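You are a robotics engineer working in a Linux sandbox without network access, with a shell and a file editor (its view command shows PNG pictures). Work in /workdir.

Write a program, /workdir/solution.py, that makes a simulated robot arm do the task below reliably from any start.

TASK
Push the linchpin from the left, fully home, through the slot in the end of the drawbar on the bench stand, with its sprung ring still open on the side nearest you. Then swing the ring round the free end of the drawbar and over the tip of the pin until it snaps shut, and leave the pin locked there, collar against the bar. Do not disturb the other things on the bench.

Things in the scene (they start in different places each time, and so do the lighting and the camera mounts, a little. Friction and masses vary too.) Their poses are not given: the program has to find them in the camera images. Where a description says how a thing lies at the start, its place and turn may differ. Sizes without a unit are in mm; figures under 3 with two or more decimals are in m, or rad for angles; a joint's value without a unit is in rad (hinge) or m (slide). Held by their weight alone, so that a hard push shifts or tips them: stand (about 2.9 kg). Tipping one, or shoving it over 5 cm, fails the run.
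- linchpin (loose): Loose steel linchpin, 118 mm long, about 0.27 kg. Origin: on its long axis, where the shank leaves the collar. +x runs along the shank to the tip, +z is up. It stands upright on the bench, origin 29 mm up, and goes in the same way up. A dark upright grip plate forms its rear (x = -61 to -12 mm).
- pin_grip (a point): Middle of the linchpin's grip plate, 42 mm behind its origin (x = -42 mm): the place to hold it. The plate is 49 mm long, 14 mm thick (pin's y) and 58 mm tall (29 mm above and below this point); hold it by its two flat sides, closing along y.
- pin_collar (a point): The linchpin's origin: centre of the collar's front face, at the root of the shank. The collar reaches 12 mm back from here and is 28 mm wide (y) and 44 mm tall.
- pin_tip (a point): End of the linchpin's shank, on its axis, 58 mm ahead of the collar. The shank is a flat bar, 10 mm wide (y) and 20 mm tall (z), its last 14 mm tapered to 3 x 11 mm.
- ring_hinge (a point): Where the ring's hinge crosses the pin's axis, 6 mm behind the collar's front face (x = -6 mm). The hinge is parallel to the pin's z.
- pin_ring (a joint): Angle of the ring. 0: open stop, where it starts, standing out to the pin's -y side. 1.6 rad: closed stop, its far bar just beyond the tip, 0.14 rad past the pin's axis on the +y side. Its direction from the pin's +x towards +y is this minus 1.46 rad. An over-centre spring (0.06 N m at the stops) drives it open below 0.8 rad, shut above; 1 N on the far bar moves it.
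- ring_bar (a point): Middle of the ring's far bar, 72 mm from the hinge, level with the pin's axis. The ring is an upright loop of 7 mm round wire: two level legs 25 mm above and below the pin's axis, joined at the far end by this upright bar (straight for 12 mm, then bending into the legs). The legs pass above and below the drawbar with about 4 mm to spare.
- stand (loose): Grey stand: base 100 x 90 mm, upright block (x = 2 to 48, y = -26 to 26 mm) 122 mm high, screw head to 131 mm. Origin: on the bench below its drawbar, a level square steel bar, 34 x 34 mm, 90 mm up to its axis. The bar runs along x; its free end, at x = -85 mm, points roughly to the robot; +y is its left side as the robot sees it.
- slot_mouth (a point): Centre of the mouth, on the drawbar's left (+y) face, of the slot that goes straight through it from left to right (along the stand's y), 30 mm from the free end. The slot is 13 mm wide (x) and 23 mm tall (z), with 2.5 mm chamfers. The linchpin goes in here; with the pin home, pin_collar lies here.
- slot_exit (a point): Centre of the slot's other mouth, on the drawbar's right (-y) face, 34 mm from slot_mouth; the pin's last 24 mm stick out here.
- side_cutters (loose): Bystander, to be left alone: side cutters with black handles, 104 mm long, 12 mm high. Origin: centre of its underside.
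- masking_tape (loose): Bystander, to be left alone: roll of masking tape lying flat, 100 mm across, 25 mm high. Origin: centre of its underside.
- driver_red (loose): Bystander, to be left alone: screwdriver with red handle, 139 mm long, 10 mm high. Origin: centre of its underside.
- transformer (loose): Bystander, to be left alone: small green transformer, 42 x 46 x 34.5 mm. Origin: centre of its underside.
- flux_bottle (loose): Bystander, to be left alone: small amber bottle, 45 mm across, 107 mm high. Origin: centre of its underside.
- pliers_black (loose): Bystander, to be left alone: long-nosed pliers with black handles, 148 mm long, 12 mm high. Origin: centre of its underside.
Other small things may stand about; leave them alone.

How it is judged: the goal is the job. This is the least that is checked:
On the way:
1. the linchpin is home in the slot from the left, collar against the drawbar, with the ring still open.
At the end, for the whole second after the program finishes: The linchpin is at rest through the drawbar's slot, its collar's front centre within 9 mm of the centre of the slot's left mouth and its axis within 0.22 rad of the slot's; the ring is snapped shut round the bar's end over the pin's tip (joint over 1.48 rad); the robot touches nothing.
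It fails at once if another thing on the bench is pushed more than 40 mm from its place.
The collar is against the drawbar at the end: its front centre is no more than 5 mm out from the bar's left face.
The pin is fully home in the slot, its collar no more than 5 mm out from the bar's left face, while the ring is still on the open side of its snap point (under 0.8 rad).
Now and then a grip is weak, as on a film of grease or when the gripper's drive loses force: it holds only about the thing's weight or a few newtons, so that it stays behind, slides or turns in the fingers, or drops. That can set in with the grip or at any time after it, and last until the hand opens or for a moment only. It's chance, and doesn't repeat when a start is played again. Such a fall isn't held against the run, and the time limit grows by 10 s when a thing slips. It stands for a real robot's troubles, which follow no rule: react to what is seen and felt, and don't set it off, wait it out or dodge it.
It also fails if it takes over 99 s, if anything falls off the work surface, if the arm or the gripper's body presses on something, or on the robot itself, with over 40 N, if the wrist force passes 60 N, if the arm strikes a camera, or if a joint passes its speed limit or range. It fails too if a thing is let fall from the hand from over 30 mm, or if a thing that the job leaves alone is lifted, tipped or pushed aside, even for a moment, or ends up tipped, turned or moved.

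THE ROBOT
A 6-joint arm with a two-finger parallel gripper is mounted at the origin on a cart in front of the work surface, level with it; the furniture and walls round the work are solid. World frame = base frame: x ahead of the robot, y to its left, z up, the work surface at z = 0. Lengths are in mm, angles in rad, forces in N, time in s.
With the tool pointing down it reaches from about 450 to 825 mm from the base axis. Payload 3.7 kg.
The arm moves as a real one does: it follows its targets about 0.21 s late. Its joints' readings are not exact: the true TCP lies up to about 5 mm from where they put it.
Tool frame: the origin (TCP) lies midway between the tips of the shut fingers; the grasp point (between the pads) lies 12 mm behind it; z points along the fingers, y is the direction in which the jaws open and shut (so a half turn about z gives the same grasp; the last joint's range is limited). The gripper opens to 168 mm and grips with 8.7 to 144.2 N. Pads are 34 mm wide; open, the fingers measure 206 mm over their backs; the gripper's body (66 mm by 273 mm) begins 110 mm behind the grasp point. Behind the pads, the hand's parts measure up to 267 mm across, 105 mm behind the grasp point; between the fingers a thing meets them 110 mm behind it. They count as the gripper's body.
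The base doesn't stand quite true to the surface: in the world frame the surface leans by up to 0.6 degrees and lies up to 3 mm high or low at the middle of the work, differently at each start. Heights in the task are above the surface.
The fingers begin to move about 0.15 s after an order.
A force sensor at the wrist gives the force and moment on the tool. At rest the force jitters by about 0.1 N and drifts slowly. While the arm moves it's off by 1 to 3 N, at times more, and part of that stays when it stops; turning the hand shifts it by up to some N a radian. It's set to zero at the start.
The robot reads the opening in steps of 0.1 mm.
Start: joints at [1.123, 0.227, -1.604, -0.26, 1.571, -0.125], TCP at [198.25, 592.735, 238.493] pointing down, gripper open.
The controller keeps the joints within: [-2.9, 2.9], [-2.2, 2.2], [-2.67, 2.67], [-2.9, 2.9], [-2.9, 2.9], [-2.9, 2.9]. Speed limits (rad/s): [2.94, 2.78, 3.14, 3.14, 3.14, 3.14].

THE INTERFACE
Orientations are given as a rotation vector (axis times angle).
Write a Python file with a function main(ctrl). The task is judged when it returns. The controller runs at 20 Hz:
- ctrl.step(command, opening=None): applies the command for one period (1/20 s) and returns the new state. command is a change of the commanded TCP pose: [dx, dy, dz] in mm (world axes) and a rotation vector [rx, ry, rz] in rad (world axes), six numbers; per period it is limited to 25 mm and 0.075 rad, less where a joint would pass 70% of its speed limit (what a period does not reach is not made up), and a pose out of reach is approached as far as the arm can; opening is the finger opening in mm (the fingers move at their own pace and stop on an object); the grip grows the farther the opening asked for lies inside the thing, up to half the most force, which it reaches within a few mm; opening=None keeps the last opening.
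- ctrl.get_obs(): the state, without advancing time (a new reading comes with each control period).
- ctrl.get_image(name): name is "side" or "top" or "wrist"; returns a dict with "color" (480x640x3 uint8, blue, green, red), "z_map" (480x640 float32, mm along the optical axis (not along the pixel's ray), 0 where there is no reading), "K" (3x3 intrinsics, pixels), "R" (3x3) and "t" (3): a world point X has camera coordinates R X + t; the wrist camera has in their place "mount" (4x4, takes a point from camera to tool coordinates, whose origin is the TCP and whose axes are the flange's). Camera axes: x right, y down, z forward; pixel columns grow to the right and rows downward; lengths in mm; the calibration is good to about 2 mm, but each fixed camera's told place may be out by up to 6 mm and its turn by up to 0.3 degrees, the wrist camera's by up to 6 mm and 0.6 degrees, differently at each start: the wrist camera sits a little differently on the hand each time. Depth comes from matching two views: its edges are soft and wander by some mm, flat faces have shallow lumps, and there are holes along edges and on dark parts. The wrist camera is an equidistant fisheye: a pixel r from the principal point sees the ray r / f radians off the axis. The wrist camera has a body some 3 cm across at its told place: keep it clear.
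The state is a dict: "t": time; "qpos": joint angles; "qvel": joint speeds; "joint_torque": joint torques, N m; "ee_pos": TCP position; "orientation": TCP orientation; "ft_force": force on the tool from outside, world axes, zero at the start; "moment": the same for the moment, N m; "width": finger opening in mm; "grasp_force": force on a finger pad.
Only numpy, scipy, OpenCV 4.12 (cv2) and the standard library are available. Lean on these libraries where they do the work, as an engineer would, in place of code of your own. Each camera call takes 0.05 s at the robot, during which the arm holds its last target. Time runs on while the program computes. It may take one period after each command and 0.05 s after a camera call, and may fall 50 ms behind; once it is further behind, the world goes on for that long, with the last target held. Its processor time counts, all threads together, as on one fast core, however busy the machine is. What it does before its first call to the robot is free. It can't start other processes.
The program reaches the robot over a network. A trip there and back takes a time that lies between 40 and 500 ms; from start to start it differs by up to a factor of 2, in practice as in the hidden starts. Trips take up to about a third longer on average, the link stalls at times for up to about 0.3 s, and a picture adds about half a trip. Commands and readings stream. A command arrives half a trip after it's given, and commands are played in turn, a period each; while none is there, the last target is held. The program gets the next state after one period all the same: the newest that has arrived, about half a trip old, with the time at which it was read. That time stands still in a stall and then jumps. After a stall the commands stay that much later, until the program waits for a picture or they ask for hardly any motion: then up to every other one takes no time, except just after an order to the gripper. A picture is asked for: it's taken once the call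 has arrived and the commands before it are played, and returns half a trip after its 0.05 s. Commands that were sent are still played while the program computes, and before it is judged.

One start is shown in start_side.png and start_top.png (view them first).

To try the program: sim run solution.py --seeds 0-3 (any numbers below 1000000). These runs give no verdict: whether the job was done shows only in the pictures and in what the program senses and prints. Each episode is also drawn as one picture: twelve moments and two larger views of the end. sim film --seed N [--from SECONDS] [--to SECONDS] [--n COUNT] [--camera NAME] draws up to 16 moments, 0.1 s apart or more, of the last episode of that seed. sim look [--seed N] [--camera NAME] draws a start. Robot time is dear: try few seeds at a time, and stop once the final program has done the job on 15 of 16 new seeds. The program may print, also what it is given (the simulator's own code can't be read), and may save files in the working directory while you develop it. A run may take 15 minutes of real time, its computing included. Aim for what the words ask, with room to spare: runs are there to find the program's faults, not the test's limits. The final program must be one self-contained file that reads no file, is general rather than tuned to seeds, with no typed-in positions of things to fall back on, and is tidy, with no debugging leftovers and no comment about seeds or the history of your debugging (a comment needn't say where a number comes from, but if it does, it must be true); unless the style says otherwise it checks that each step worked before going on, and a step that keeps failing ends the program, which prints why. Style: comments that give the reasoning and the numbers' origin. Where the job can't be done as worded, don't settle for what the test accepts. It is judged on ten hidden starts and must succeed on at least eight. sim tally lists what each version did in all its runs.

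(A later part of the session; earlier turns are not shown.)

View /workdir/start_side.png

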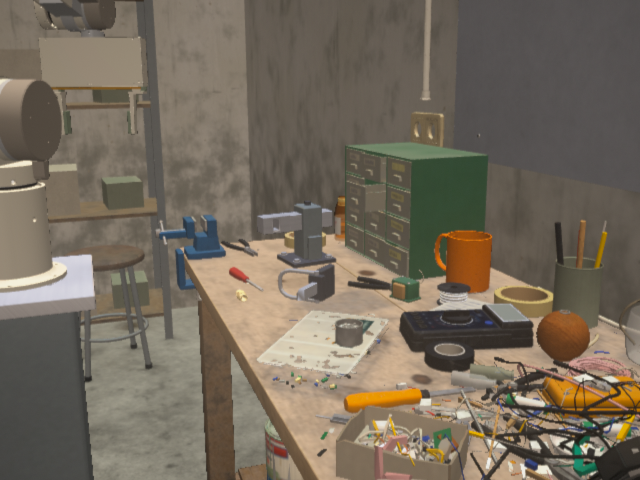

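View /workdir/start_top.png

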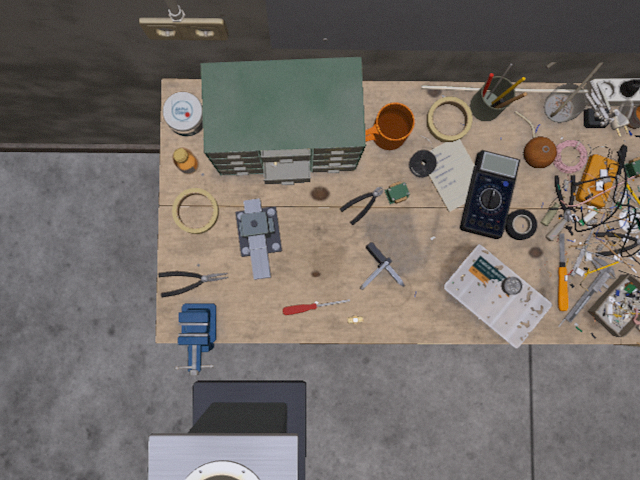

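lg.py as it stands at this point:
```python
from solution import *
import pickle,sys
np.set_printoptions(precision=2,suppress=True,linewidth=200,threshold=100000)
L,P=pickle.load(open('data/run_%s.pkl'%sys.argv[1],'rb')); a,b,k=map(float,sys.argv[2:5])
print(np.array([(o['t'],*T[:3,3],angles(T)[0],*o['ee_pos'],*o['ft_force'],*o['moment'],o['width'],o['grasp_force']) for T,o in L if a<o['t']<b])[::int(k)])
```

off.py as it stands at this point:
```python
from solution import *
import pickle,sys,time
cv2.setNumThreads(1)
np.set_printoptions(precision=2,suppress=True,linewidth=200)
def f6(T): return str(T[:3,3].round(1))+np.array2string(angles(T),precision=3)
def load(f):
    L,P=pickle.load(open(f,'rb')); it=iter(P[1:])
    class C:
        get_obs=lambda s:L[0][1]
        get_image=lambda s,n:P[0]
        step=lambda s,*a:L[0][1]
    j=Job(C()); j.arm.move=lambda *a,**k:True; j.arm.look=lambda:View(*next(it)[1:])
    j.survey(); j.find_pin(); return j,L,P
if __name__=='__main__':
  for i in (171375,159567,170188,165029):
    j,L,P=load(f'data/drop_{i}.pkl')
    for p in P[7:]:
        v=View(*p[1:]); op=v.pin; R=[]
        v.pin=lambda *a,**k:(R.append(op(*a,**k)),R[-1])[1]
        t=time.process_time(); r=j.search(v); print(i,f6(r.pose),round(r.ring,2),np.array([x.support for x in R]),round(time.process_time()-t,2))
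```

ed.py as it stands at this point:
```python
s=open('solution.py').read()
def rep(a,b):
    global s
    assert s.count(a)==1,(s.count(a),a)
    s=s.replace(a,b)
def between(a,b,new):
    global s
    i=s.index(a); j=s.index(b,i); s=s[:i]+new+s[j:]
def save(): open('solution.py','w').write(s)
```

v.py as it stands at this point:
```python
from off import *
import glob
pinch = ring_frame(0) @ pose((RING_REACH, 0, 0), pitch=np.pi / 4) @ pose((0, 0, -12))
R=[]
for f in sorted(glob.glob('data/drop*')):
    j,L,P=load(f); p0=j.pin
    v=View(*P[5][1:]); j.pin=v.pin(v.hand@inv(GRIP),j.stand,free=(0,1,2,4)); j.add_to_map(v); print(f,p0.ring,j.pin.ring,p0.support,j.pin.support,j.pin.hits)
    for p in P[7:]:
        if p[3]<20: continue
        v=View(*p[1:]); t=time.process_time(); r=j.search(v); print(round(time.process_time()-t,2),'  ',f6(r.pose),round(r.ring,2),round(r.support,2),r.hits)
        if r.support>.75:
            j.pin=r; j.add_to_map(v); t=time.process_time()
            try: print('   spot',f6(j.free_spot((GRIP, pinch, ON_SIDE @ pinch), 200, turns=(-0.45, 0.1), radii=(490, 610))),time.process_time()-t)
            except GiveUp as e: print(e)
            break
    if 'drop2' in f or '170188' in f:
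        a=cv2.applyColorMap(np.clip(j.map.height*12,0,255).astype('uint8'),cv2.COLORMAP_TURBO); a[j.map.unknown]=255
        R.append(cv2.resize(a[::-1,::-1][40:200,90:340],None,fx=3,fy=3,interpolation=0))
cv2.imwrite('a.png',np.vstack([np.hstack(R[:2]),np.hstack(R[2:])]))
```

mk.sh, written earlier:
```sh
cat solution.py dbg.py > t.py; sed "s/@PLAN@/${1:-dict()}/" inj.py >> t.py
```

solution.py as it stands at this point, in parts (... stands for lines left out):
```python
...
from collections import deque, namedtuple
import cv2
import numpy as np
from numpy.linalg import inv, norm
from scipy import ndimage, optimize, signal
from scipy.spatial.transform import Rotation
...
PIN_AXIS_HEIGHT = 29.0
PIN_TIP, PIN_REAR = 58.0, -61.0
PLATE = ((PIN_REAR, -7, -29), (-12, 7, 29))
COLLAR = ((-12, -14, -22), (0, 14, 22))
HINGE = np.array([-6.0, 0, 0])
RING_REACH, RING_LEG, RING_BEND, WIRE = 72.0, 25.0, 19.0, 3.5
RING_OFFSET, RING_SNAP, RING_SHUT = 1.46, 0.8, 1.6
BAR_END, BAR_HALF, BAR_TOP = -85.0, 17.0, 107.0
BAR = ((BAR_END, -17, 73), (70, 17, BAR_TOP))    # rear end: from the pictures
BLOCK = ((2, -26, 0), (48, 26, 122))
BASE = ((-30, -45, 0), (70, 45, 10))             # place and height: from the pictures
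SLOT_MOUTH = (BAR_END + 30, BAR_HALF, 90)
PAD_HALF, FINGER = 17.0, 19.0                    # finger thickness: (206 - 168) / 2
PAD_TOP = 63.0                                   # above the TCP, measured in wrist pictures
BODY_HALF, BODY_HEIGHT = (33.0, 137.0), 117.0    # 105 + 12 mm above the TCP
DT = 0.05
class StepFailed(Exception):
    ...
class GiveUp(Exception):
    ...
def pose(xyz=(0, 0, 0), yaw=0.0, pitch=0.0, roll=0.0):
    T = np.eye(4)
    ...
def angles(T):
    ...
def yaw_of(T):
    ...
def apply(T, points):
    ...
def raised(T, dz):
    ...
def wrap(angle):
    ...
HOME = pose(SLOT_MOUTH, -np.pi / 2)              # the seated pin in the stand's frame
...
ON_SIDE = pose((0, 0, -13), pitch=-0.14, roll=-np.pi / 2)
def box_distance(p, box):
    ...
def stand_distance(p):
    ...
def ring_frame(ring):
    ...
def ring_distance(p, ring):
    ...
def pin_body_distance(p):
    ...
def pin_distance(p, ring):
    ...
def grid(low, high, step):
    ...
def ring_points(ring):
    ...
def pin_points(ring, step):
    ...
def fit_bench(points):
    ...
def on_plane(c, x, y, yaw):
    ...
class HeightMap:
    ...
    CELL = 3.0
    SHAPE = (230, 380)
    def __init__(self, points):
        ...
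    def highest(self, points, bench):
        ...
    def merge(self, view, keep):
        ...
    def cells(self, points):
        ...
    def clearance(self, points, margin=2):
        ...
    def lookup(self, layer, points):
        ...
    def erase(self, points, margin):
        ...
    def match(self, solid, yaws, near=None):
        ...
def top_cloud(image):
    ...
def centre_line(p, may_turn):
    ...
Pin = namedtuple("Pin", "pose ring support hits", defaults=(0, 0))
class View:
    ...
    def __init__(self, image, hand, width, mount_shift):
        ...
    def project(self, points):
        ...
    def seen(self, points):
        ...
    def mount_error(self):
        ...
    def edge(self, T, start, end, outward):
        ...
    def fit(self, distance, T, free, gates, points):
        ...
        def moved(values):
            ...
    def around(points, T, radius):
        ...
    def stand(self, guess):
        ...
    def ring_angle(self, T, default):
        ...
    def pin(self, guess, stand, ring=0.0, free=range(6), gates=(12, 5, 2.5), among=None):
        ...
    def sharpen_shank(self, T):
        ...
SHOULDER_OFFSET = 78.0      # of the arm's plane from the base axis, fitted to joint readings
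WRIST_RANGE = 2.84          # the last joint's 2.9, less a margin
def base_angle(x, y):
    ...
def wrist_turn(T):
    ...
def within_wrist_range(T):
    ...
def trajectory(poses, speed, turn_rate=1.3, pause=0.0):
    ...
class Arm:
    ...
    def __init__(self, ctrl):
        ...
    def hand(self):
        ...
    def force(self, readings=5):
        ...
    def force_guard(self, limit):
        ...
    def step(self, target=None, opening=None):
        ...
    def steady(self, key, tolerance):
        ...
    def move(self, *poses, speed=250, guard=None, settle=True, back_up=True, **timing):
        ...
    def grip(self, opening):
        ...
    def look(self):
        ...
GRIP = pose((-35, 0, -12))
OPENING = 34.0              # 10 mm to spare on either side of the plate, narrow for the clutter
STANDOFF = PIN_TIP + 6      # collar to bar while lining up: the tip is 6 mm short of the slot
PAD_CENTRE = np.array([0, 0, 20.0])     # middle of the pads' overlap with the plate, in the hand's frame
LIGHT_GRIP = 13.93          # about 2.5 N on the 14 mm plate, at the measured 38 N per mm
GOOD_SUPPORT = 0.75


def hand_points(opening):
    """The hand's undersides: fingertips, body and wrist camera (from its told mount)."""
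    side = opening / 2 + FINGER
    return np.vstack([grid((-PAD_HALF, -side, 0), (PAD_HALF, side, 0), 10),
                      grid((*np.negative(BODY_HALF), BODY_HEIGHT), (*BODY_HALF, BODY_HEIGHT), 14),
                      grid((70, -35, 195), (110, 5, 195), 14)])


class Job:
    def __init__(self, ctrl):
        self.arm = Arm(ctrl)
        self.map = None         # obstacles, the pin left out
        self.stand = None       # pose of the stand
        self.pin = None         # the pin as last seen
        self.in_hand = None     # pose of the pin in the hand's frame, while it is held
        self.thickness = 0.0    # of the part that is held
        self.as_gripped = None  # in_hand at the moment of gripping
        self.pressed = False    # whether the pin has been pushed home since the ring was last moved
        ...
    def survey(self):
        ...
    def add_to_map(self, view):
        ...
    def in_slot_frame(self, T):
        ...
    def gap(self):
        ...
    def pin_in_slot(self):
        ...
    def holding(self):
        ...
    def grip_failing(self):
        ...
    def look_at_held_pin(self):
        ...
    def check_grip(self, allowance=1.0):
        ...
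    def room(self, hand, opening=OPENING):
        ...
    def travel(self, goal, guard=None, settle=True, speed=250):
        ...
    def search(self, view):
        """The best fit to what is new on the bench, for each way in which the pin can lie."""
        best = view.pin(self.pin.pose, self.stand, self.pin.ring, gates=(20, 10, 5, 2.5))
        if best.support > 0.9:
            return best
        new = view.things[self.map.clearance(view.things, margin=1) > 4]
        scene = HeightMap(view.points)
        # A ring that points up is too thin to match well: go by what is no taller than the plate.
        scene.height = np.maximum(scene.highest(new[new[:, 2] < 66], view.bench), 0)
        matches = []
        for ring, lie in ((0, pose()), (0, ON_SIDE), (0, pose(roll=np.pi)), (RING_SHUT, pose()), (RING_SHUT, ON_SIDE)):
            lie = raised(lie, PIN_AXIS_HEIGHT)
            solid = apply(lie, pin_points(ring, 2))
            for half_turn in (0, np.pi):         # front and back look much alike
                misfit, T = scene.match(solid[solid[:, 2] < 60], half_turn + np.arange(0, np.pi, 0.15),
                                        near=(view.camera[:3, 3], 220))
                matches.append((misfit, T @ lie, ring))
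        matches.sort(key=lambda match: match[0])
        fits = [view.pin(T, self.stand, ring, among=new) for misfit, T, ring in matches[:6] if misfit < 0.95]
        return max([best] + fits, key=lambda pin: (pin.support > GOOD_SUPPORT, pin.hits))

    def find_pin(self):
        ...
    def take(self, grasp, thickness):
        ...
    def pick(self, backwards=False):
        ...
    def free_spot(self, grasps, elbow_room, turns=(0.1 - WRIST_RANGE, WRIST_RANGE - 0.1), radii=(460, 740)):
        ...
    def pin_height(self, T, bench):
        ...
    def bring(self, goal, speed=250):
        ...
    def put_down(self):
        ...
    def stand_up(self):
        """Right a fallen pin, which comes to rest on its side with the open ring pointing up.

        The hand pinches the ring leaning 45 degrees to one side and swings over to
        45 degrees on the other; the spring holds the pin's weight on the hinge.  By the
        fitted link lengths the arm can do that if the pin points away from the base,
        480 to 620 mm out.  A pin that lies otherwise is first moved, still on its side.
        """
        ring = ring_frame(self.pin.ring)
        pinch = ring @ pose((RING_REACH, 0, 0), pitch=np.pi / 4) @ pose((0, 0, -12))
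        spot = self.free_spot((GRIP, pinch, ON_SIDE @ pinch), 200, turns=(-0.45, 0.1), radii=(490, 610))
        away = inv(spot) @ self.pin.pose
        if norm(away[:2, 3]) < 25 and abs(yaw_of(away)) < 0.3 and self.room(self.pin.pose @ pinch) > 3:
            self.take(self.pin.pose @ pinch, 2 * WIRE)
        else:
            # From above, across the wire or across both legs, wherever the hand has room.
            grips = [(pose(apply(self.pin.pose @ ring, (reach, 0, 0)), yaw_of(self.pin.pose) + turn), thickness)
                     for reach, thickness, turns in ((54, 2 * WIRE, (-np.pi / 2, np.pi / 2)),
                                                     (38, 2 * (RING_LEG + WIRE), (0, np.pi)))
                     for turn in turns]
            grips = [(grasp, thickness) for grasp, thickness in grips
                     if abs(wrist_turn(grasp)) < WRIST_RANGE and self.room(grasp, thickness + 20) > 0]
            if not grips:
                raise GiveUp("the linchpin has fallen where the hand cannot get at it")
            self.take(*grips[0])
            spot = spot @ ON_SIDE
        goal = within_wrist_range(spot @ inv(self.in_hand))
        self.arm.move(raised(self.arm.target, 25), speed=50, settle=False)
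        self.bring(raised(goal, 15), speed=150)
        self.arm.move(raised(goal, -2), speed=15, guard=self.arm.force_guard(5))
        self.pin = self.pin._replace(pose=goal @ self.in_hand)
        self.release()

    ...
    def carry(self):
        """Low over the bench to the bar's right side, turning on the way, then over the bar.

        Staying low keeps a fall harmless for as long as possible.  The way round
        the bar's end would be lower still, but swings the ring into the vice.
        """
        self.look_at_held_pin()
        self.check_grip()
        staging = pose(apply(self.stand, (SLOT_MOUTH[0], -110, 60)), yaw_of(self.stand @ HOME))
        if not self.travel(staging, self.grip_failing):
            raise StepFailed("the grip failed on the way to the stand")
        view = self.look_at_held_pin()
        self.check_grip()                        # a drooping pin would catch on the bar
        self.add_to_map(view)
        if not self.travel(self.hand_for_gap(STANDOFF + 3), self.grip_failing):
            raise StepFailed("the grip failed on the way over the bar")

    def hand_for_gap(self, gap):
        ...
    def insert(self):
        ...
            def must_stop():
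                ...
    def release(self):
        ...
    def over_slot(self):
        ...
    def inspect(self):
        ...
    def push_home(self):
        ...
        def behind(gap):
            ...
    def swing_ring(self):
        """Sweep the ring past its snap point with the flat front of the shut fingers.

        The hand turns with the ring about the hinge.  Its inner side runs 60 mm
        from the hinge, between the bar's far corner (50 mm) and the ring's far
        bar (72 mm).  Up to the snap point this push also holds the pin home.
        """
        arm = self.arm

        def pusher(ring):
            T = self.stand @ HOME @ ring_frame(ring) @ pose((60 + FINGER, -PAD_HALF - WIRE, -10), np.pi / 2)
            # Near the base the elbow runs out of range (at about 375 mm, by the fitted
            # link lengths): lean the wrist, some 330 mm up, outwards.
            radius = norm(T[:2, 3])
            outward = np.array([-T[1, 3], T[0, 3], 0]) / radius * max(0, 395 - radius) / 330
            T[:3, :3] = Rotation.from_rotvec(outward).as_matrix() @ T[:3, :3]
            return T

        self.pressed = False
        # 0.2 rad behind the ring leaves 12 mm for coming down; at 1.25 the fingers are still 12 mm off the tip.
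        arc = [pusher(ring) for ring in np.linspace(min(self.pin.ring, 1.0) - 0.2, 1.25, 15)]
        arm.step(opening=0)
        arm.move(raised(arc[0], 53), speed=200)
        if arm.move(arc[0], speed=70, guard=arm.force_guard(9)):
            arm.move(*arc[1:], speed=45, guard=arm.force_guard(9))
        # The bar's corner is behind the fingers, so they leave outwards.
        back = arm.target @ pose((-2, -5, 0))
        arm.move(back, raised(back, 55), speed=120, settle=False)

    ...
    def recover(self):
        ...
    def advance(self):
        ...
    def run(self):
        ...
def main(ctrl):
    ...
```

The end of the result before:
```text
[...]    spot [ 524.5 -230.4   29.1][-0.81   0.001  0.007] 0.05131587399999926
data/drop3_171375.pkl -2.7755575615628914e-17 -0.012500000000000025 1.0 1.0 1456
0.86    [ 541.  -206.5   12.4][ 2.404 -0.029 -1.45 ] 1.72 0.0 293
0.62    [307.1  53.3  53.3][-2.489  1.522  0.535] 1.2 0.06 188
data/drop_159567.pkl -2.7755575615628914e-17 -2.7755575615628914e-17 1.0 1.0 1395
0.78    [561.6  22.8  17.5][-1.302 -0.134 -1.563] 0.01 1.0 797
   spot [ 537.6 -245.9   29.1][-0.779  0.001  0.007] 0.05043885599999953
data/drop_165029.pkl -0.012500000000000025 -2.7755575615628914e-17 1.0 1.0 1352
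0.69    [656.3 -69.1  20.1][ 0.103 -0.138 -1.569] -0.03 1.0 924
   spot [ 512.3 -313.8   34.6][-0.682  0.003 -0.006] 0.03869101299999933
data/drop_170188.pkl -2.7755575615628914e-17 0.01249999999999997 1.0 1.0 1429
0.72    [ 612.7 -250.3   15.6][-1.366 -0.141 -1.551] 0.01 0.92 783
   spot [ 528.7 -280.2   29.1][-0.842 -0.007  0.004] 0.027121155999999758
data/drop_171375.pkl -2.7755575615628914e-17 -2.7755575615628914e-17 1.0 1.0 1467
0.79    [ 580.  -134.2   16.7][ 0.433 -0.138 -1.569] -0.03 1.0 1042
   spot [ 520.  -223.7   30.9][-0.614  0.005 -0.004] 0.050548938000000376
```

```bash
cd /workdir; sh mk.sh "{171375:(2,1.0,14.3,12),159567:(3,0.0,14.3,12),165029:(2,1.5,13.95,400)}"; sim run t.py --seeds 1,2,4
```

```text
seed 1: stopped at 44.02 s: the arm or the gripper's body pressed on something with over 40 N (gripper body/arm wrist3 on drawer_cabinet_c37) (44.02 s, 1.89 s of it while the program computed)
  peaks (forces smoothed over 0.04 s; joint_speed as a share of its limit): {'wrist_N': 47.23, 'joint_speed': 0.54}
  printed:
      4.9 survey           dF 3.7 id 171375 stand [565.3 -60.6   1.5][0.216 0.001 0.005] mount [ 3.24 -3.07 -1.82] lean 0.000
      8.6 find_pin         dF 4.1 [ 520.6 -339.5   31.2][0.832 0.002 0.021] ring -0.01 sup 1.00
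     12.9 pick             dF 3.7 
     13.4 look_at_held_pin dF 0.4 slot [279.5 -48.7 -39.6][ 2.187  0.007 -0.005] ring -0.00 sup 1.00 hand [34.7 -0.  11.4][-0.     0.006  0.   ] gf 72
     17.2 look_at_held_pin dF 0.2 slot [161.6   0.  -18.1][-0.     0.001  0.002] ring -0.00 sup 1.00 hand [34.7 -0.1 11.5][0.    0.006 0.   ] gf 72
    INJECT 18.3583 [ 524.2  -129.47  146.88]
     19.7 carry            dF 4.4 
    At 20 s: the grip failed on the way over the bar.
     20.1 look_at_held_pin dF 0.2 slot [161.6   0.  -18.1][-0.     0.001  0.002] ring -0.00 sup 1.00 hand [34.7 -0.1 11.5][0.    0.006 0.   ] gf 0
     24.0 find_pin         dF 3.7 [ 539.8 -245.7   16.8][-2.677 -0.141 -1.579] ring -0.01 sup 0.97
     24.0 recover          dF 3.3 
     39.9 stand_up         dF 7.0 
     41.9 find_pin         dF 3.3 [ 504.6 -225.7   17.4][-0.853 -0.141 -1.573] ring 0.01 sup 0.96
     43.9 stand_up         dF 2.0 
    qmax [1.12 0.58 2.27 0.91 1.58 2.58]
seed 2: ran (40.11 s, 2.52 s of it while the program computed)
  peaks (forces smoothed over 0.04 s; joint_speed as a share of its limit): {'wrist_N': 4.68, 'joint_speed': 0.48}
  printed:
      5.2 survey           dF 2.8 id 159567 stand [590.5 -68.9   1.5][-0.219  0.     0.01 ] mount [5.3  1.45 0.52] lean 0.000
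      9.8 find_pin         dF 2.4 [ 559.2 -235.3   29.4][ 1.621 -0.004 -0.001] ring -0.00 sup 1.00
     14.4 pick             dF 4.1 
     14.8 look_at_held_pin dF 0.1 slot [186.3  61.6 -40.3][-2.872  0.002  0.002] ring -0.00 sup 1.00 hand [33.8 -0.6 11.4][ 0.    -0.005 -0.   ] gf 72
     19.0 look_at_held_pin dF 0.1 slot [160.1  -0.5 -17.3][ 0.    -0.018 -0.   ] ring -0.00 sup 1.00 hand [33.7 -0.6 11.5][ 0.    -0.007  0.   ] gf 72
     22.7 carry            dF 3.4 
     23.1 look_at_held_pin dF 0.3 slot [-67.4   0.1   1. ][-0.    -0.001 -0.   ] ring -0.01 sup 1.00 hand [33.9 -0.6 11.5][ 0.    -0.006 -0.   ] gf 72
    INJECT 23.225 [562.88  57.08  81.41]
    At 24 s: stopped on the way into the slot.
     25.8 look_at_held_pin dF 0.2 slot [-67.3   1.    1.1][-0.007 -0.001  0.001] ring -0.01 sup 1.00 hand [33.9 -0.7 11.5][ 0.    -0.006 -0.   ] gf 0
     25.8 insert           dF 3.2 slot [-67.3   1.    1.1][-0.007 -0.001  0.001] ring -0.01 sup 1.00
    At 26 s: the pin has left the fingers.
     26.2 look_at_held_pin dF 0.2 slot [-67.3   1.    1.1][-0.007 -0.001  0.001] ring -0.01 sup 1.00 hand [33.9 -0.7 11.5][ 0.    -0.006 -0.   ] gf 0
     38.4 find_pin         dF 3.4 [ 651.  -482.7   23. ][ 1.821 -0.084 -1.943] ring 0.00 sup 0.00
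     38.4 recover          dF 2.6 
    Giving up: the linchpin is nowhere to be seen.
    qmax [1.12 0.59 2.17 0.9  1.59 2.24]
seed 4: ran (67.89 s, 1.7 s of it while the program computed)
  peaks (forces smoothed over 0.04 s; joint_speed as a share of its limit): {'wrist_N': 4.87, 'joint_speed': 0.49}
  printed:
      5.3 survey           dF 4.6 id 165029 stand [ 593.6 -151.6    4.7][-0.216 -0.     0.002] mount [-0.32  1.13  3.63] lean 0.000
      8.4 find_pin         dF 2.5 [ 522.8 -343.9   34.2][-2.267 -0.     0.011] ring -0.00 sup 1.00
     12.9 pick             dF 4.0 
     13.4 look_at_held_pin dF 0.2 slot [220.   27.3 -40.3][-0.48  -0.004  0.   ] ring 0.01 sup 1.00 hand [35.2  0.2 11.3][ 0. -0.  0.] gf 72
     15.5 look_at_held_pin dF 0.1 slot [162.    0.2 -18.1][-0.    -0.003 -0.001] ring 0.01 sup 1.00 hand [35.3  0.2 11.3][ 0. -0.  0.] gf 72
    INJECT 17.1667 [554.51 -72.4  147.7 ]
     18.5 carry            dF 2.9 
    At 18 s: the grip failed on the way over the bar.
     19.0 look_at_held_pin dF 0.2 slot [-95.1   1.5  -4.7][0.001 1.201 0.001] ring 0.01 sup 1.00 hand [  7.4   1.5 -31.5][0.    1.202 0.   ] gf 2
     22.4 look_at_held_pin dF 0.4 slot [-117.7   24.9  -24.2][ 1.042  1.201 -0.006] ring -0.00 sup 1.00 hand [  7.3   1.6 -32. ][0.    1.203 0.   ] gf 2
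     29.5 put_down         dF 6.6 
     31.2 find_pin         dF 1.3 [556.3  15.3  33. ][-0.729  0.004  0.007] ring -0.03 sup 1.00
     31.2 recover          dF 6.6 
     35.9 pick             dF 4.3 
     36.4 look_at_held_pin dF 0.2 slot [-138.8  -17.5  -42.2][ 1.057  0.002 -0.002] ring 0.01 sup 1.00 hand [34.6  0.2  8.7][0.    0.004 0.   ] gf 72
     40.9 look_at_held_pin dF 0.3 slot [161.2   0.3 -20.6][-0.     0.003 -0.001] ring 0.01 sup 1.00 hand [34.4  0.2  8.8][0.    0.006 0.   ] gf 72
     44.5 carry            dF 3.2 
     44.9 look_at_held_pin dF 0.2 slot [-66.8   0.1   0.5][-0.    -0.003 -0.   ] ring 0.01 sup 1.00 hand [34.7  0.3  8.7][0.    0.005 0.   ] gf 72
     51.4 look_at_held_pin dF 0.4 slot [ 0.1 -0.3 -0.1][ 0.  0. -0.] ring 0.01 sup 1.00 hand [34.1  0.1  8.8][0.    0.004 0.   ] gf 72
     51.4 insert           dF 2.9 slot [-0.9 -0.8 -0.4][ 0.002  0.001 -0.   ] ring 0.01 sup 1.00
     54.9 inspect          dF 1.5 slot [-1.5 -1.4 -1.9][ 0.    -0.096  0.038] ring -0.01 sup 1.00
     63.2 swing_ring       dF 2.5 
     65.9 inspect          dF 3.4 slot [-2.4 -1.  -2.1][ 0.043 -0.093 -0.018] ring 1.61 sup 1.00
    Done: collar 2.4 mm from the bar, ring at 1.61 rad.
    qmax [1.12 0.6  2.35 1.04 1.57 1.69]
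seed 1 drawn, picture: /workdir/pics/film_30_1.png
seed 2 drawn, picture: /workdir/pics/film_30_2.png
seed 4 drawn, picture: /workdir/pics/film_30_4.png
3 run
```

```bash
cd /workdir; cp data/run_159567.pkl data/drop4_159567.pkl; python3 lg.py 171375 24 44 10 | cut -c1-90; cat > w.py <<'E'
from off import *
j,L,P=load(f'data/drop4_159567.pkl')
I=[p[1]['color'][:380] for p in P[-4:]]
cv2.imwrite('a.png',np.vstack([np.hstack(I[:2]),np.hstack(I[2:])]))
for p in P[-4:-2]:
    v=View(*p[1:]); op=v.pin; R=[]
    v.pin=lambda *a,**k:(R.append(op(*a,**k)),R[-1])[1]
    j.search(v)
    for r in R:
        parts = (grid((4, 0, 0), (50, 0, 0), 2), grid((-56, 0, 0), (-16, 0, 0), 2), ring_points(r.ring))
        print(f6(r.pose),round(r.ring,2),r.support,r.hits,np.array([v.seen(apply(r.pose,q)) for q in parts]))
E
python3 w.py
```

View /workdir/a.png

```text
[[  24.68  519.81 -111.28  150.     -1.36  519.91 -111.09  150.15   -1.15    1.09    0.1  
 [  25.18  522.46 -123.85  147.6    -1.03  520.01 -111.43  150.13   -0.85    1.35    0.27 
 [  25.68  527.74 -148.97  142.79   -0.38  523.07 -125.86  147.41   -0.89    0.08   -0.48 
 [  26.19  533.03 -174.1   137.99    0.27  528.38 -151.78  142.37   -0.93    0.1    -0.03 
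 [  26.67  538.32 -199.22  133.18    0.92  533.34 -175.74  137.79   -1.09    0.27   -0.4  
 [  27.18  543.6  -224.35  128.38    1.57  538.34 -200.47  132.83   -0.75    0.11   -0.05 
 [  27.69  547.35 -242.15  124.97    2.03  543.51 -224.36  128.46    0.52   -0.14    0.26 
 [  28.13  547.39 -242.36  117.23    2.04  546.82 -241.05  124.93    1.01    0.79    0.35 
 [  28.69  547.39 -242.36   83.02    2.04  547.92 -242.42  113.98    0.29    0.45    0.23 
 [  29.19  547.39 -242.36   69.93    2.04  547.32 -242.16   80.09   -0.15    0.8    -0.29 
 [  29.69  547.39 -242.36   69.93    2.04  547.69 -242.39   70.76    0.5     0.64    0.14 
 [  30.18  547.39 -242.36   69.93    2.04  547.51 -242.22   70.13   -0.46    0.5     0.36 
 [  30.68  547.39 -242.36   82.43    2.04  547.52 -242.23   70.12    0.68    0.39    0.27 
 [  31.17  547.35 -242.35   94.93    2.03  547.49 -242.2    85.32    0.34    0.6    -2.41 
 [  31.68  542.41 -240.24   94.98    1.58  547.34 -242.12   94.8     0.46    0.43   -3.48 
 [  32.18  535.28 -237.21   95.04    0.93  541.9  -239.64   95.23   -0.17    0.2    -2.93 
 [  32.67  528.15 -234.18   95.1     0.28  535.04 -236.48   95.31   -0.38   -0.24   -2.58 
 [  33.16  521.03 -231.15   95.17   -0.37  528.17 -233.54   95.39   -1.18    0.53   -1.96 
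 [  33.68  513.9  -228.12   95.23   -1.02  520.91 -230.45   95.46   -0.92    1.45   -1.84 
 [  34.18  506.78 -225.08   95.29   -1.67  513.69 -227.66   95.56   -1.88    0.32   -3.39 
 [  34.68  499.9  -222.16   95.35   -2.3   506.43 -224.88   95.65   -0.74    0.52   -2.33 
 [  35.13  498.62 -221.61   87.03   -2.41  500.44 -222.38   95.77   -0.51    0.84   -2.32 
 [  35.67  498.62 -221.61   86.11   -2.41  498.44 -221.34   86.79   -0.49    1.48   -2.95 
 [  36.17  498.62 -221.61   82.36   -2.41  498.77 -221.52   86.44   -0.75    1.6    -2.57 
 [  36.68  498.62 -221.61   74.86   -2.41  498.59 -221.4    81.15   -0.62    1.34   -2.34 
 [  37.18  498.62 -221.61   69.11   -2.41  498.68 -221.46   74.11   -0.62    1.68   -2.69 
 [  37.68  498.88 -221.64   69.82   -2.41  499.26 -221.85   70.12   -1.33    1.18    5.23 
 [  38.18  499.01 -221.66   70.17   -2.41  499.27 -221.9    70.08   -1.02    1.16    7.14 
 [  38.69  499.01 -221.66   70.17   -2.41  498.62 -221.47   69.6    -0.39    1.57    0.08 
 [  39.18  499.01 -221.69   75.44   -2.41  499.02 -221.38   70.19   -0.44    1.68    0.39 
 [  39.69  499.05 -221.96  121.98   -2.41  498.54 -221.17   74.63   -0.39    1.33   -0.75 
 [  40.17  507.4  -216.21  129.36   -2.41  500.29 -222.27  119.11   -1.1     1.94    1.08 
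 [  40.68  548.48 -187.84  149.99   -2.41  510.84 -214.44  131.69   -1.67   -0.16   -0.91 
 [  41.19  548.5  -187.82  150.     -2.41  547.42 -188.31  149.42   -0.15    1.56    0.09 
 [  42.86  547.51 -188.28  148.82   -2.41  548.56 -187.71  150.15   -0.68    1.42    0.36 
 [  43.35  529.43 -196.62  127.04   -2.43  544.7  -190.72  147.1    -1.58    0.37    1.16 
 [  43.88  522.62 -199.77  118.84   -2.44  526.97 -195.74  121.89    0.45    2.01   -0.68 
[ 559.2 -235.3   29.4][ 1.621 -0.004 -0.001] -0.0 0.0 0 [0. 0. 0.]
[574.5  16.3  34.8][-1.78   0.201 -0.707] 0 0.0 391 [0.22 0.67 0.26]
[572.8  33.4  33.3][-1.746  0.124 -0.663] 1.6 0.0 361 [0.67 0.67 0.51]
[581.6  58.1  34.3][0.989 0.155 2.281] -0.01 0.0 349 [0.5  0.24 0.72]
[564.   28.5  31.4][-1.572  0.282 -1.254] 0 0.043478260869565216 664 [1.   0.05 0.04]
[580.2  37.4  28.9][ 1.261 -0.16  -0.818] 1.6 0.0 313 [0.83 1.   0.25]
[562.7  23.8  30.4][-1.435  0.037  2.504] -0.08 0.0 425 [0.33 0.95 0.81]
[ 559.2 -235.3   29.4][ 1.621 -0.004 -0.001] -0.0 0.0 0 [0. 0. 0.]
[572.8  16.4  33.9][-1.787  0.184 -0.726] 0 0.0 357 [0.26 0.95 0.22]
[569.9  21.9  31.2][-1.682  0.098 -0.776] 1.6 0.0 351 [0.52 0.95 0.42]
[580.1  62.6  35.7][0.893 0.23  2.257] 0.2 0.0 281 [0.38 0.   0.64]
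[561.9  20.5  28.1][-1.475  0.024  2.351] -0.11 0.0 408 [0.57 1.   0.8 ]
[576.7  36.7  33.1][ 1.08  -0.066 -0.981] 1.6 0.0 267 [0.83 0.48 0.23]
[563.5  24.2  33.8][-1.603  0.198 -1.242] 0 0.0 756 [0.27 0.   0.  ]
```

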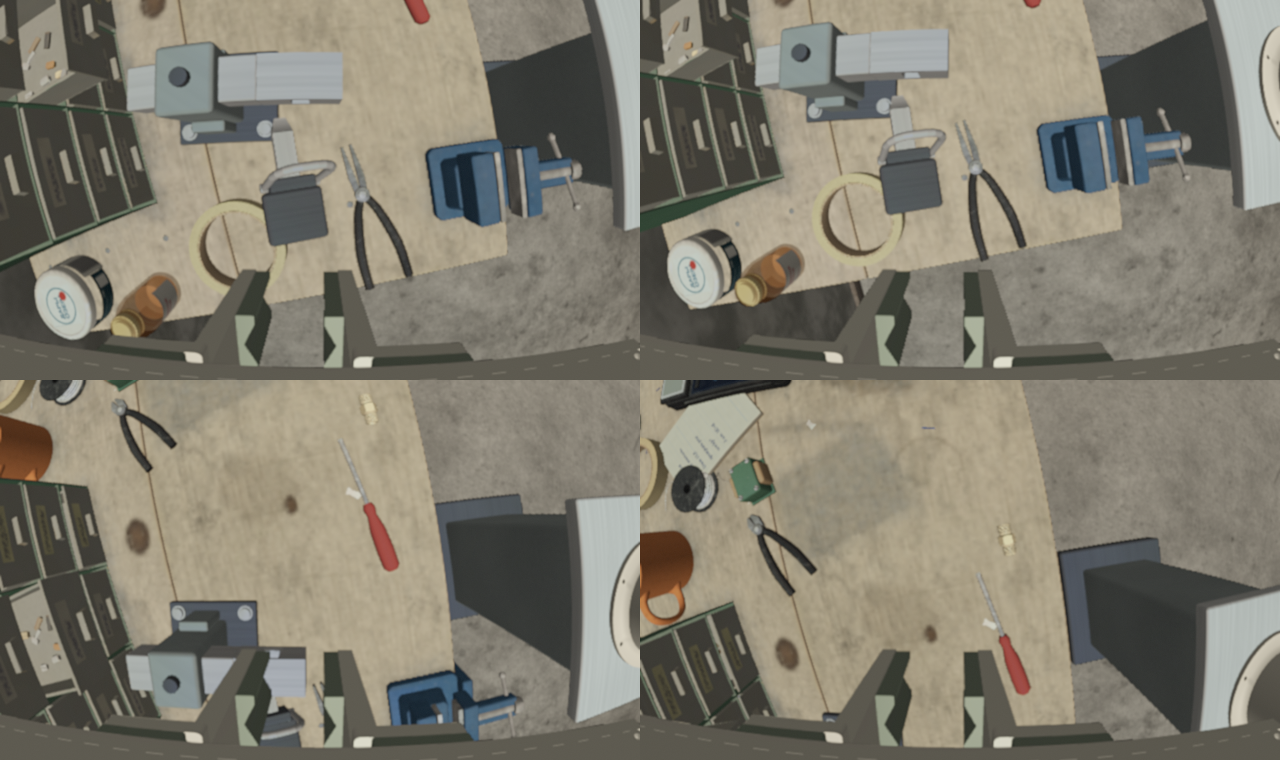

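```bash
cd /workdir; python3 - <<'E'
from ed import *
between("def hand_points","class Job",'''def hand_points(opening):
    """Points that fill fingers, body, wrist camera (from its told mount) and wrist.

    The body's top and the wrist's size are generous estimates from pictures.
    """
    side = opening / 2 + FINGER
    return np.vstack([grid((-PAD_HALF, -side, 0), (PAD_HALF, side, BODY_HEIGHT), 17),
                      grid((*np.negative(BODY_HALF), BODY_HEIGHT), (*BODY_HALF, 250), 23),
                      grid((70, -35, 195), (110, 5, 240), 23),
                      grid((-50, -50, 250), (50, 50, 370), 50)])


''')
rep('''        return max([best] + fits, key=lambda pin: (pin.support > GOOD_SUPPORT, pin.hits))
''','''        best = max([best] + fits, key=merit)
        # Propped on something, it matches none of those well, and the fit may stick beside it.
        for shift in ((12, 0, 0), (-12, 0, 0), (0, 0, 10), (0, 0, -10)):
            if best.support < GOOD_SUPPORT and best.hits > 200:
                again = view.pin(best.pose @ pose(shift), self.stand, gates=(25, 12, 5, 2.5), among=new)
                best = max(best, again, key=merit)
        return best
''')
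rep('''class Job:''','''def merit(pin):
    return pin.support > GOOD_SUPPORT, pin.hits


class Job:''')
between("            grips = [(pose(apply","        self.arm.move(raised(self.arm.target, 25)",'''            spot, options = spot @ ON_SIDE, []
            for turn in range(4):
                reach, thickness = (38, 2 * (RING_LEG + WIRE)) if turn % 2 else (54, 2 * WIRE)
                grip = ring @ pose((reach, 0, 0), pitch=np.pi / 2) @ pose(yaw=turn * np.pi / 2)
                wrist = np.array([wrist_turn(T) for T in (self.arm.target, self.pin.pose @ grip, spot @ grip)])
                if abs(wrist[1:]).max() < WRIST_RANGE and self.room(self.pin.pose @ grip, thickness + 20) > 0:
                    options.append((abs(np.diff(wrist)).sum(), self.pin.pose @ grip, thickness))
            if not options:
                raise GiveUp("the linchpin has fallen where the hand cannot get at it")
            self.take(*min(options, key=lambda option: option[0])[1:])
        goal = spot @ inv(self.in_hand)
''')
rep("        self.bring(raised(goal, 15), speed=150)\n        self.arm.move(raised(goal, -2), speed=15,","        self.bring(raised(goal, 12), speed=180)\n        self.arm.move(raised(goal, 1), speed=20,")
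between("        staging = pose","        if not self.travel(self.hand_for_gap",'''        if apply(inv(self.stand), self.pin.pose[:3, 3])[1] < 0:      # after a slip it may be on the left already
            staging = pose(apply(self.stand, (SLOT_MOUTH[0], -110, 60)), yaw_of(self.stand @ HOME))
            if not self.travel(staging, self.grip_failing):
                raise StepFailed("the grip failed on the way to the stand")
            view = self.look_at_held_pin()
            self.check_grip()                    # a drooping pin would catch on the bar
            self.add_to_map(view)
''')
rep("arm.move(*arc[1:], speed=45,","arm.move(*arc[1:], speed=55,")
save()
E
OMP_NUM_THREADS=1 python3 v.py | grep -v ^data
```

```text
1.4    [546.8 -23.8  17.5][-1.66  -0.143 -1.568] 0.79 0.1 565
1.0    [544.9 -24.8  16.6][-1.665 -0.129 -1.572] -0.0 1.0 843
   spot [ 484.9 -329.2   28.5][-1.142  0.003  0.006] 0.1358479749999999
1.39    [526.6 -94.7  20.3][-2.019 -0.132 -1.561] -0.03 0.0 681
1.02    [527.2 -94.1  19.7][-1.996 -0.135 -1.571] -0.01 0.99 891
   spot [ 479.2 -315.    34.7][-0.948  0.001 -0.006] 0.07294186199999952
1.02    [ 578.4 -203.    16.1][-0.917 -0.134 -1.572] -0.01 0.83 928
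   spot [ 494.4 -304.5   31. ][-0.655  0.005 -0.004] 0.10204192199999973
1.03    [572.5  26.4  17.5][-1.072 -0.134 -1.556] 0.01 1.0 902
   spot [ 500.5 -302.    28.6][-1.072  0.003  0.007] 0.13200853300000048
1.91    [ 531.1 -200.    12.4][ 2.432 -0.013 -1.435] 1.72 0.0 386
1.0    [307.1  53.3  53.3][-2.489  1.522  0.535] 1.2 0.06 188
1.35    [565.   17.5  33.5][-1.655  0.205 -1.254] 0.0 0.0 845
1.25    [565.   17.1  33.5][-1.599  0.187 -1.24 ] 0.0 0.0 794
0.69    [567.6  31.1  47.3][ 2.139 -1.011  0.862] 0 0.21 99
0.5    [ 651.  -482.7   23. ][ 1.821 -0.084 -1.943] 0 0.0 136
1.22    [561.6  22.8  17.5][-1.302 -0.134 -1.563] 0.01 1.0 797
   spot [ 489.6 -305.6   28.6][-1.041  0.002  0.007] 0.1409710309999994
0.78    [656.3 -69.1  20.1][ 0.103 -0.138 -1.569] -0.03 1.0 924
   spot [ 488.3 -325.8   34.8][-0.682  0.003 -0.006] 0.052438351999999355
1.03    [ 612.7 -250.3   15.6][-1.366 -0.141 -1.551] 0.01 0.92 783
   spot [ 504.7 -316.    29. ][-1.104 -0.006  0.006] 0.06163778699999867
1.0    [ 580.  -134.2   16.7][ 0.433 -0.138 -1.569] -0.03 1.0 1042
   spot [ 496.  -307.3   31.1][-0.614  0.005 -0.004] 0.09960751200000217
```

```bash
cd /workdir; cat > w.py <<'E'
from off import *
for f,ks in (('drop4_159567',(-4,-3)),('drop3_171375',(-1,)),('drop2_159567',(-2,)),('drop2_165029',(-2,))):
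  j,L,P=load(f'data/{f}.pkl')
  for k in ks:
    v=View(*P[k][1:]); r=j.search(v)
    parts = (grid((4, 0, 0), (50, 0, 0), 2), grid((-56, 0, 0), (-16, 0, 0), 2), ring_points(r.ring))
    p=v.things; p=p[stand_distance(apply(inv(j.stand),p))>2.5]; d=abs(pin_distance(apply(inv(r.pose),p),r.ring))
    print(f6(r.pose),round(r.ring,2),r.support,r.hits,np.array([v.seen(apply(r.pose,q)) for q in parts]),(d<2).sum()/(d<15).sum(),(d<2).sum()/(d<7).sum())
E
python3 w.py
```

```text
[565.   17.5  33.5][-1.655  0.205 -1.254] 0.0 0.0 845 [0.18 0.   0.56] 0.7343244990303813 0.7691266079891672
[565.   17.1  33.5][-1.599  0.187 -1.24 ] 0.0 0.0 794 [0.26 0.   0.52] 0.770595382746051 0.8085160632330444
[307.1  53.3  53.3][-2.489  1.522  0.535] 1.2 0.05555555555555555 188 [1.   0.06 1.  ] 0.7411988582302569 0.7577821011673151
[546.8 -23.8  17.5][-1.66  -0.143 -1.568] 0.79 0.10416666666666666 565 [0.1  1.   0.82] 0.8816247582205029 0.9519632414369257
[526.6 -94.7  20.3][-2.019 -0.132 -1.561] -0.03 0.0 681 [1. 0. 1.] 0.9929837518463811 0.9929837518463811
```

```bash
cd /workdir; python3 - <<'E'
from ed import *
rep('''and the fit may stick beside it.
        for shift in ((12, 0, 0), (-12, 0, 0), (0, 0, 10), (0, 0, -10)):''','''and the fit may stick beside it
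        # or one plate's thickness above it.
        for shift in ((0, 13, 0), (12, 0, 0), (-12, 0, 0), (0, 13, 0)):''')
save()
E
python3 w.py | head -2;  sh mk.sh "{171375:(2,1.0,14.3,12),159567:(3,0.0,14.3,12)}"; sim run t.py --seeds 1,2
```

```text
[566.3  19.   21.4][-1.611  0.135 -1.243] 0.02 1.0 1101 [1. 1. 1.] 0.898842169408897 0.9424920127795527
[566.3  18.5  21.2][-1.612  0.14  -1.242] -0.0 1.0 985 [1. 1. 1.] 0.8976288189694482 0.9441247002398081
seed 1: ran (84.08 s, 2.08 s of it while the program computed)
  peaks (forces smoothed over 0.04 s; joint_speed as a share of its limit): {'wrist_N': 6.89, 'joint_speed': 0.54}
  printed:
      5.0 survey           dF 3.0 id 171375 stand [565.  -60.5   1.6][0.217 0.001 0.005] mount [ 3.18 -3.44 -1.8 ] lean 0.000
      8.6 find_pin         dF 4.0 [ 520.9 -339.9   31. ][0.829 0.005 0.018] ring -0.00 sup 1.00
     13.0 pick             dF 4.0 
     13.4 look_at_held_pin dF 0.1 slot [280.  -48.3 -39.6][ 2.183  0.006 -0.005] ring -0.00 sup 1.00 hand [34.9 -0.2 11.6][0.    0.005 0.   ] gf 72
     17.2 look_at_held_pin dF 0.1 slot [161.6  -0.3 -18. ][-0.     0.002  0.001] ring -0.00 sup 1.00 hand [34.8 -0.4 11.6][0.    0.007 0.   ] gf 72
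    INJECT 18.3083 [ 524.   -129.29  146.76]
     19.6 carry            dF 5.1 
    At 20 s: the grip failed on the way over the bar.
     20.0 look_at_held_pin dF 0.1 slot [161.6  -0.3 -18. ][-0.     0.002  0.001] ring -0.00 sup 1.00 hand [34.8 -0.4 11.6][0.    0.007 0.   ] gf 0
     24.1 find_pin         dF 2.7 [ 566.2 -237.7   16.8][-1.392 -0.136 -1.575] ring 0.01 sup 0.93
     24.1 recover          dF 2.7 
     34.9 stand_up         dF 4.3 
     36.6 find_pin         dF 2.6 [ 495.2 -303.3   17.7][-0.593 -0.139 -1.571] ring -0.01 sup 0.95
     48.0 stand_up         dF 7.3 
     50.8 find_pin         dF 2.4 [ 483.  -307.9   31.2][-0.845  0.001  0.003] ring -0.03 sup 1.00
     55.3 pick             dF 4.3 
     55.7 look_at_held_pin dF 0.1 slot [240.8 -78.6 -39.9][ 0.508  0.002 -0.001] ring -0.00 sup 1.00 hand [35.2 -0.3 11.4][-0.     0.007 -0.   ] gf 72
     58.4 look_at_held_pin dF 0.2 slot [162.4  -0.  -18. ][-0.    -0.001  0.002] ring -0.00 sup 1.00 hand [35.4 -0.3 11.5][-0.     0.004 -0.   ] gf 72
     61.7 carry            dF 3.1 
     62.2 look_at_held_pin dF 0.2 slot [-67.1   0.2   0.2][-0.    -0.004  0.   ] ring -0.00 sup 1.00 hand [35.5 -0.3 11.4][-0.     0.001 -0.   ] gf 72
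     68.5 look_at_held_pin dF 0.7 slot [ 0.7 -0.2 -0.2][ 0.     0.007 -0.   ] ring -0.00 sup 1.00 hand [35.3 -0.4 11.5][-0.     0.007 -0.   ] gf 72
     68.5 insert           dF 2.8 slot [-0.3 -0.5 -0.8][-0.003  0.008 -0.001] ring -0.00 sup 1.00
     72.1 inspect          dF 1.8 slot [-2.2 -1.1 -1.9][ 0.005 -0.096  0.037] ring 0.01 sup 1.00
     79.8 swing_ring       dF 2.7 
     82.4 inspect          dF 2.5 slot [-2.7 -0.8 -2.1][ 0.029 -0.094 -0.022] ring 1.62 sup 1.00
    Done: collar 2.7 mm from the bar, ring at 1.62 rad.
    qmax [1.25 0.58 2.5  1.04 2.26 2.46]
seed 2: ran (95.39 s, 1.88 s of it while the program computed)
  peaks (forces smoothed over 0.04 s; joint_speed as a share of its limit): {'wrist_N': 4.68, 'joint_speed': 0.62}
  printed:
      5.3 survey           dF 2.8 id 159567 stand [590.8 -68.8   1.4][-0.218  0.001  0.01 ] mount [5.22 1.62 0.44] lean 0.000
      9.9 find_pin         dF 2.2 [ 558.8 -235.6   29.4][ 1.623 -0.006 -0.003] ring -0.00 sup 1.00
     14.4 pick             dF 4.2 
     14.8 look_at_held_pin dF 0.2 slot [186.8  60.6 -40.2][-2.871  0.002  0.002] ring -0.00 sup 1.00 hand [33.7 -0.4 11.5][-0.    -0.005  0.   ] gf 72
     19.3 look_at_held_pin dF 0.2 slot [160.1  -0.3 -17.2][-0.    -0.018  0.   ] ring -0.00 sup 1.00 hand [33.7 -0.5 11.5][ 0.    -0.006 -0.   ] gf 72
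     22.8 carry            dF 3.0 
     23.3 look_at_held_pin dF 0.3 slot [-67.4   0.1   0.9][-0.  0. -0.] ring -0.00 sup 1.00 hand [33.8 -0.5 11.4][ 0.    -0.004 -0.   ] gf 72
    INJECT 23.375 [562.9   57.1   81.24]
    At 25 s: stopped on the way into the slot.
     26.1 look_at_held_pin dF 0.3 slot [-67.3   0.9   0.9][-0.006  0.     0.   ] ring -0.00 sup 1.00 hand [33.8 -0.6 11.4][ 0.    -0.004 -0.   ] gf 0
     26.1 insert           dF 3.3 slot [-67.3   0.9   0.9][-0.006  0.     0.   ] ring -0.00 sup 1.00
    At 26 s: the pin has left the fingers.
     26.7 look_at_held_pin dF 0.2 slot [-67.3   0.9   0.9][-0.006  0.     0.   ] ring -0.00 sup 1.00 hand [33.8 -0.6 11.4][ 0.    -0.004 -0.   ] gf 0
     30.1 find_pin         dF 2.5 [564.1  14.4  17.5][-1.408 -0.13  -1.56 ] ring -0.00 sup 0.97
     30.1 recover          dF 1.4 
     44.4 stand_up         dF 4.7 
     46.3 find_pin         dF 2.3 [ 481.  -327.8   15.3][-1.159 -0.14  -1.56 ] ring -0.01 sup 0.94
     59.4 stand_up         dF 4.4 
     62.1 find_pin         dF 2.7 [ 479.9 -331.9   28.5][-1.158  0.005  0.016] ring -0.00 sup 1.00
     66.6 pick             dF 4.3 
     67.1 look_at_held_pin dF 0.1 slot [297.3   2.3 -40.3][ 0.626 -0.005 -0.005] ring -0.00 sup 1.00 hand [35.3 -0.5 10.7][-0.     0.005 -0.   ] gf 72
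     69.4 look_at_held_pin dF 0.3 slot [161.7  -0.3 -17.8][-0.    -0.007  0.001] ring -0.00 sup 1.00 hand [35.2 -0.5 10.8][-0.     0.005 -0.   ] gf 72
     73.0 carry            dF 3.2 
     73.4 look_at_held_pin dF 0.2 slot [-67.3   0.2   1. ][-0.    -0.004 -0.   ] ring -0.00 sup 1.00 hand [35.4 -0.5 10.7][-0.     0.002 -0.   ] gf 72
     79.8 look_at_held_pin dF 0.5 slot [ 0.1  0.2 -0.1][ 0.     0.004 -0.   ] ring 0.01 sup 1.00 hand [34.8 -0.5 10.8][-0.     0.005 -0.   ] gf 72
     79.8 insert           dF 3.2 slot [-0.5 -0.9 -0.3][ 0.01   0.004 -0.   ] ring 0.01 sup 1.00
     83.3 inspect          dF 1.5 slot [-1.7 -1.2 -1.9][ 0.006 -0.094  0.038] ring 0.01 sup 1.00
     91.1 swing_ring       dF 2.3 
     93.7 inspect          dF 2.1 slot [-2.7 -1.2 -2. ][ 0.059 -0.092 -0.026] ring 1.60 sup 1.00
    Done: collar 2.7 mm from the bar, ring at 1.60 rad.
    qmax [1.34 0.72 2.4  1.43 2.34 2.51]
seed 1 drawn, picture: /workdir/pics/film_32_1.png
seed 2 drawn, picture: /workdir/pics/film_32_2.png
2 run
```

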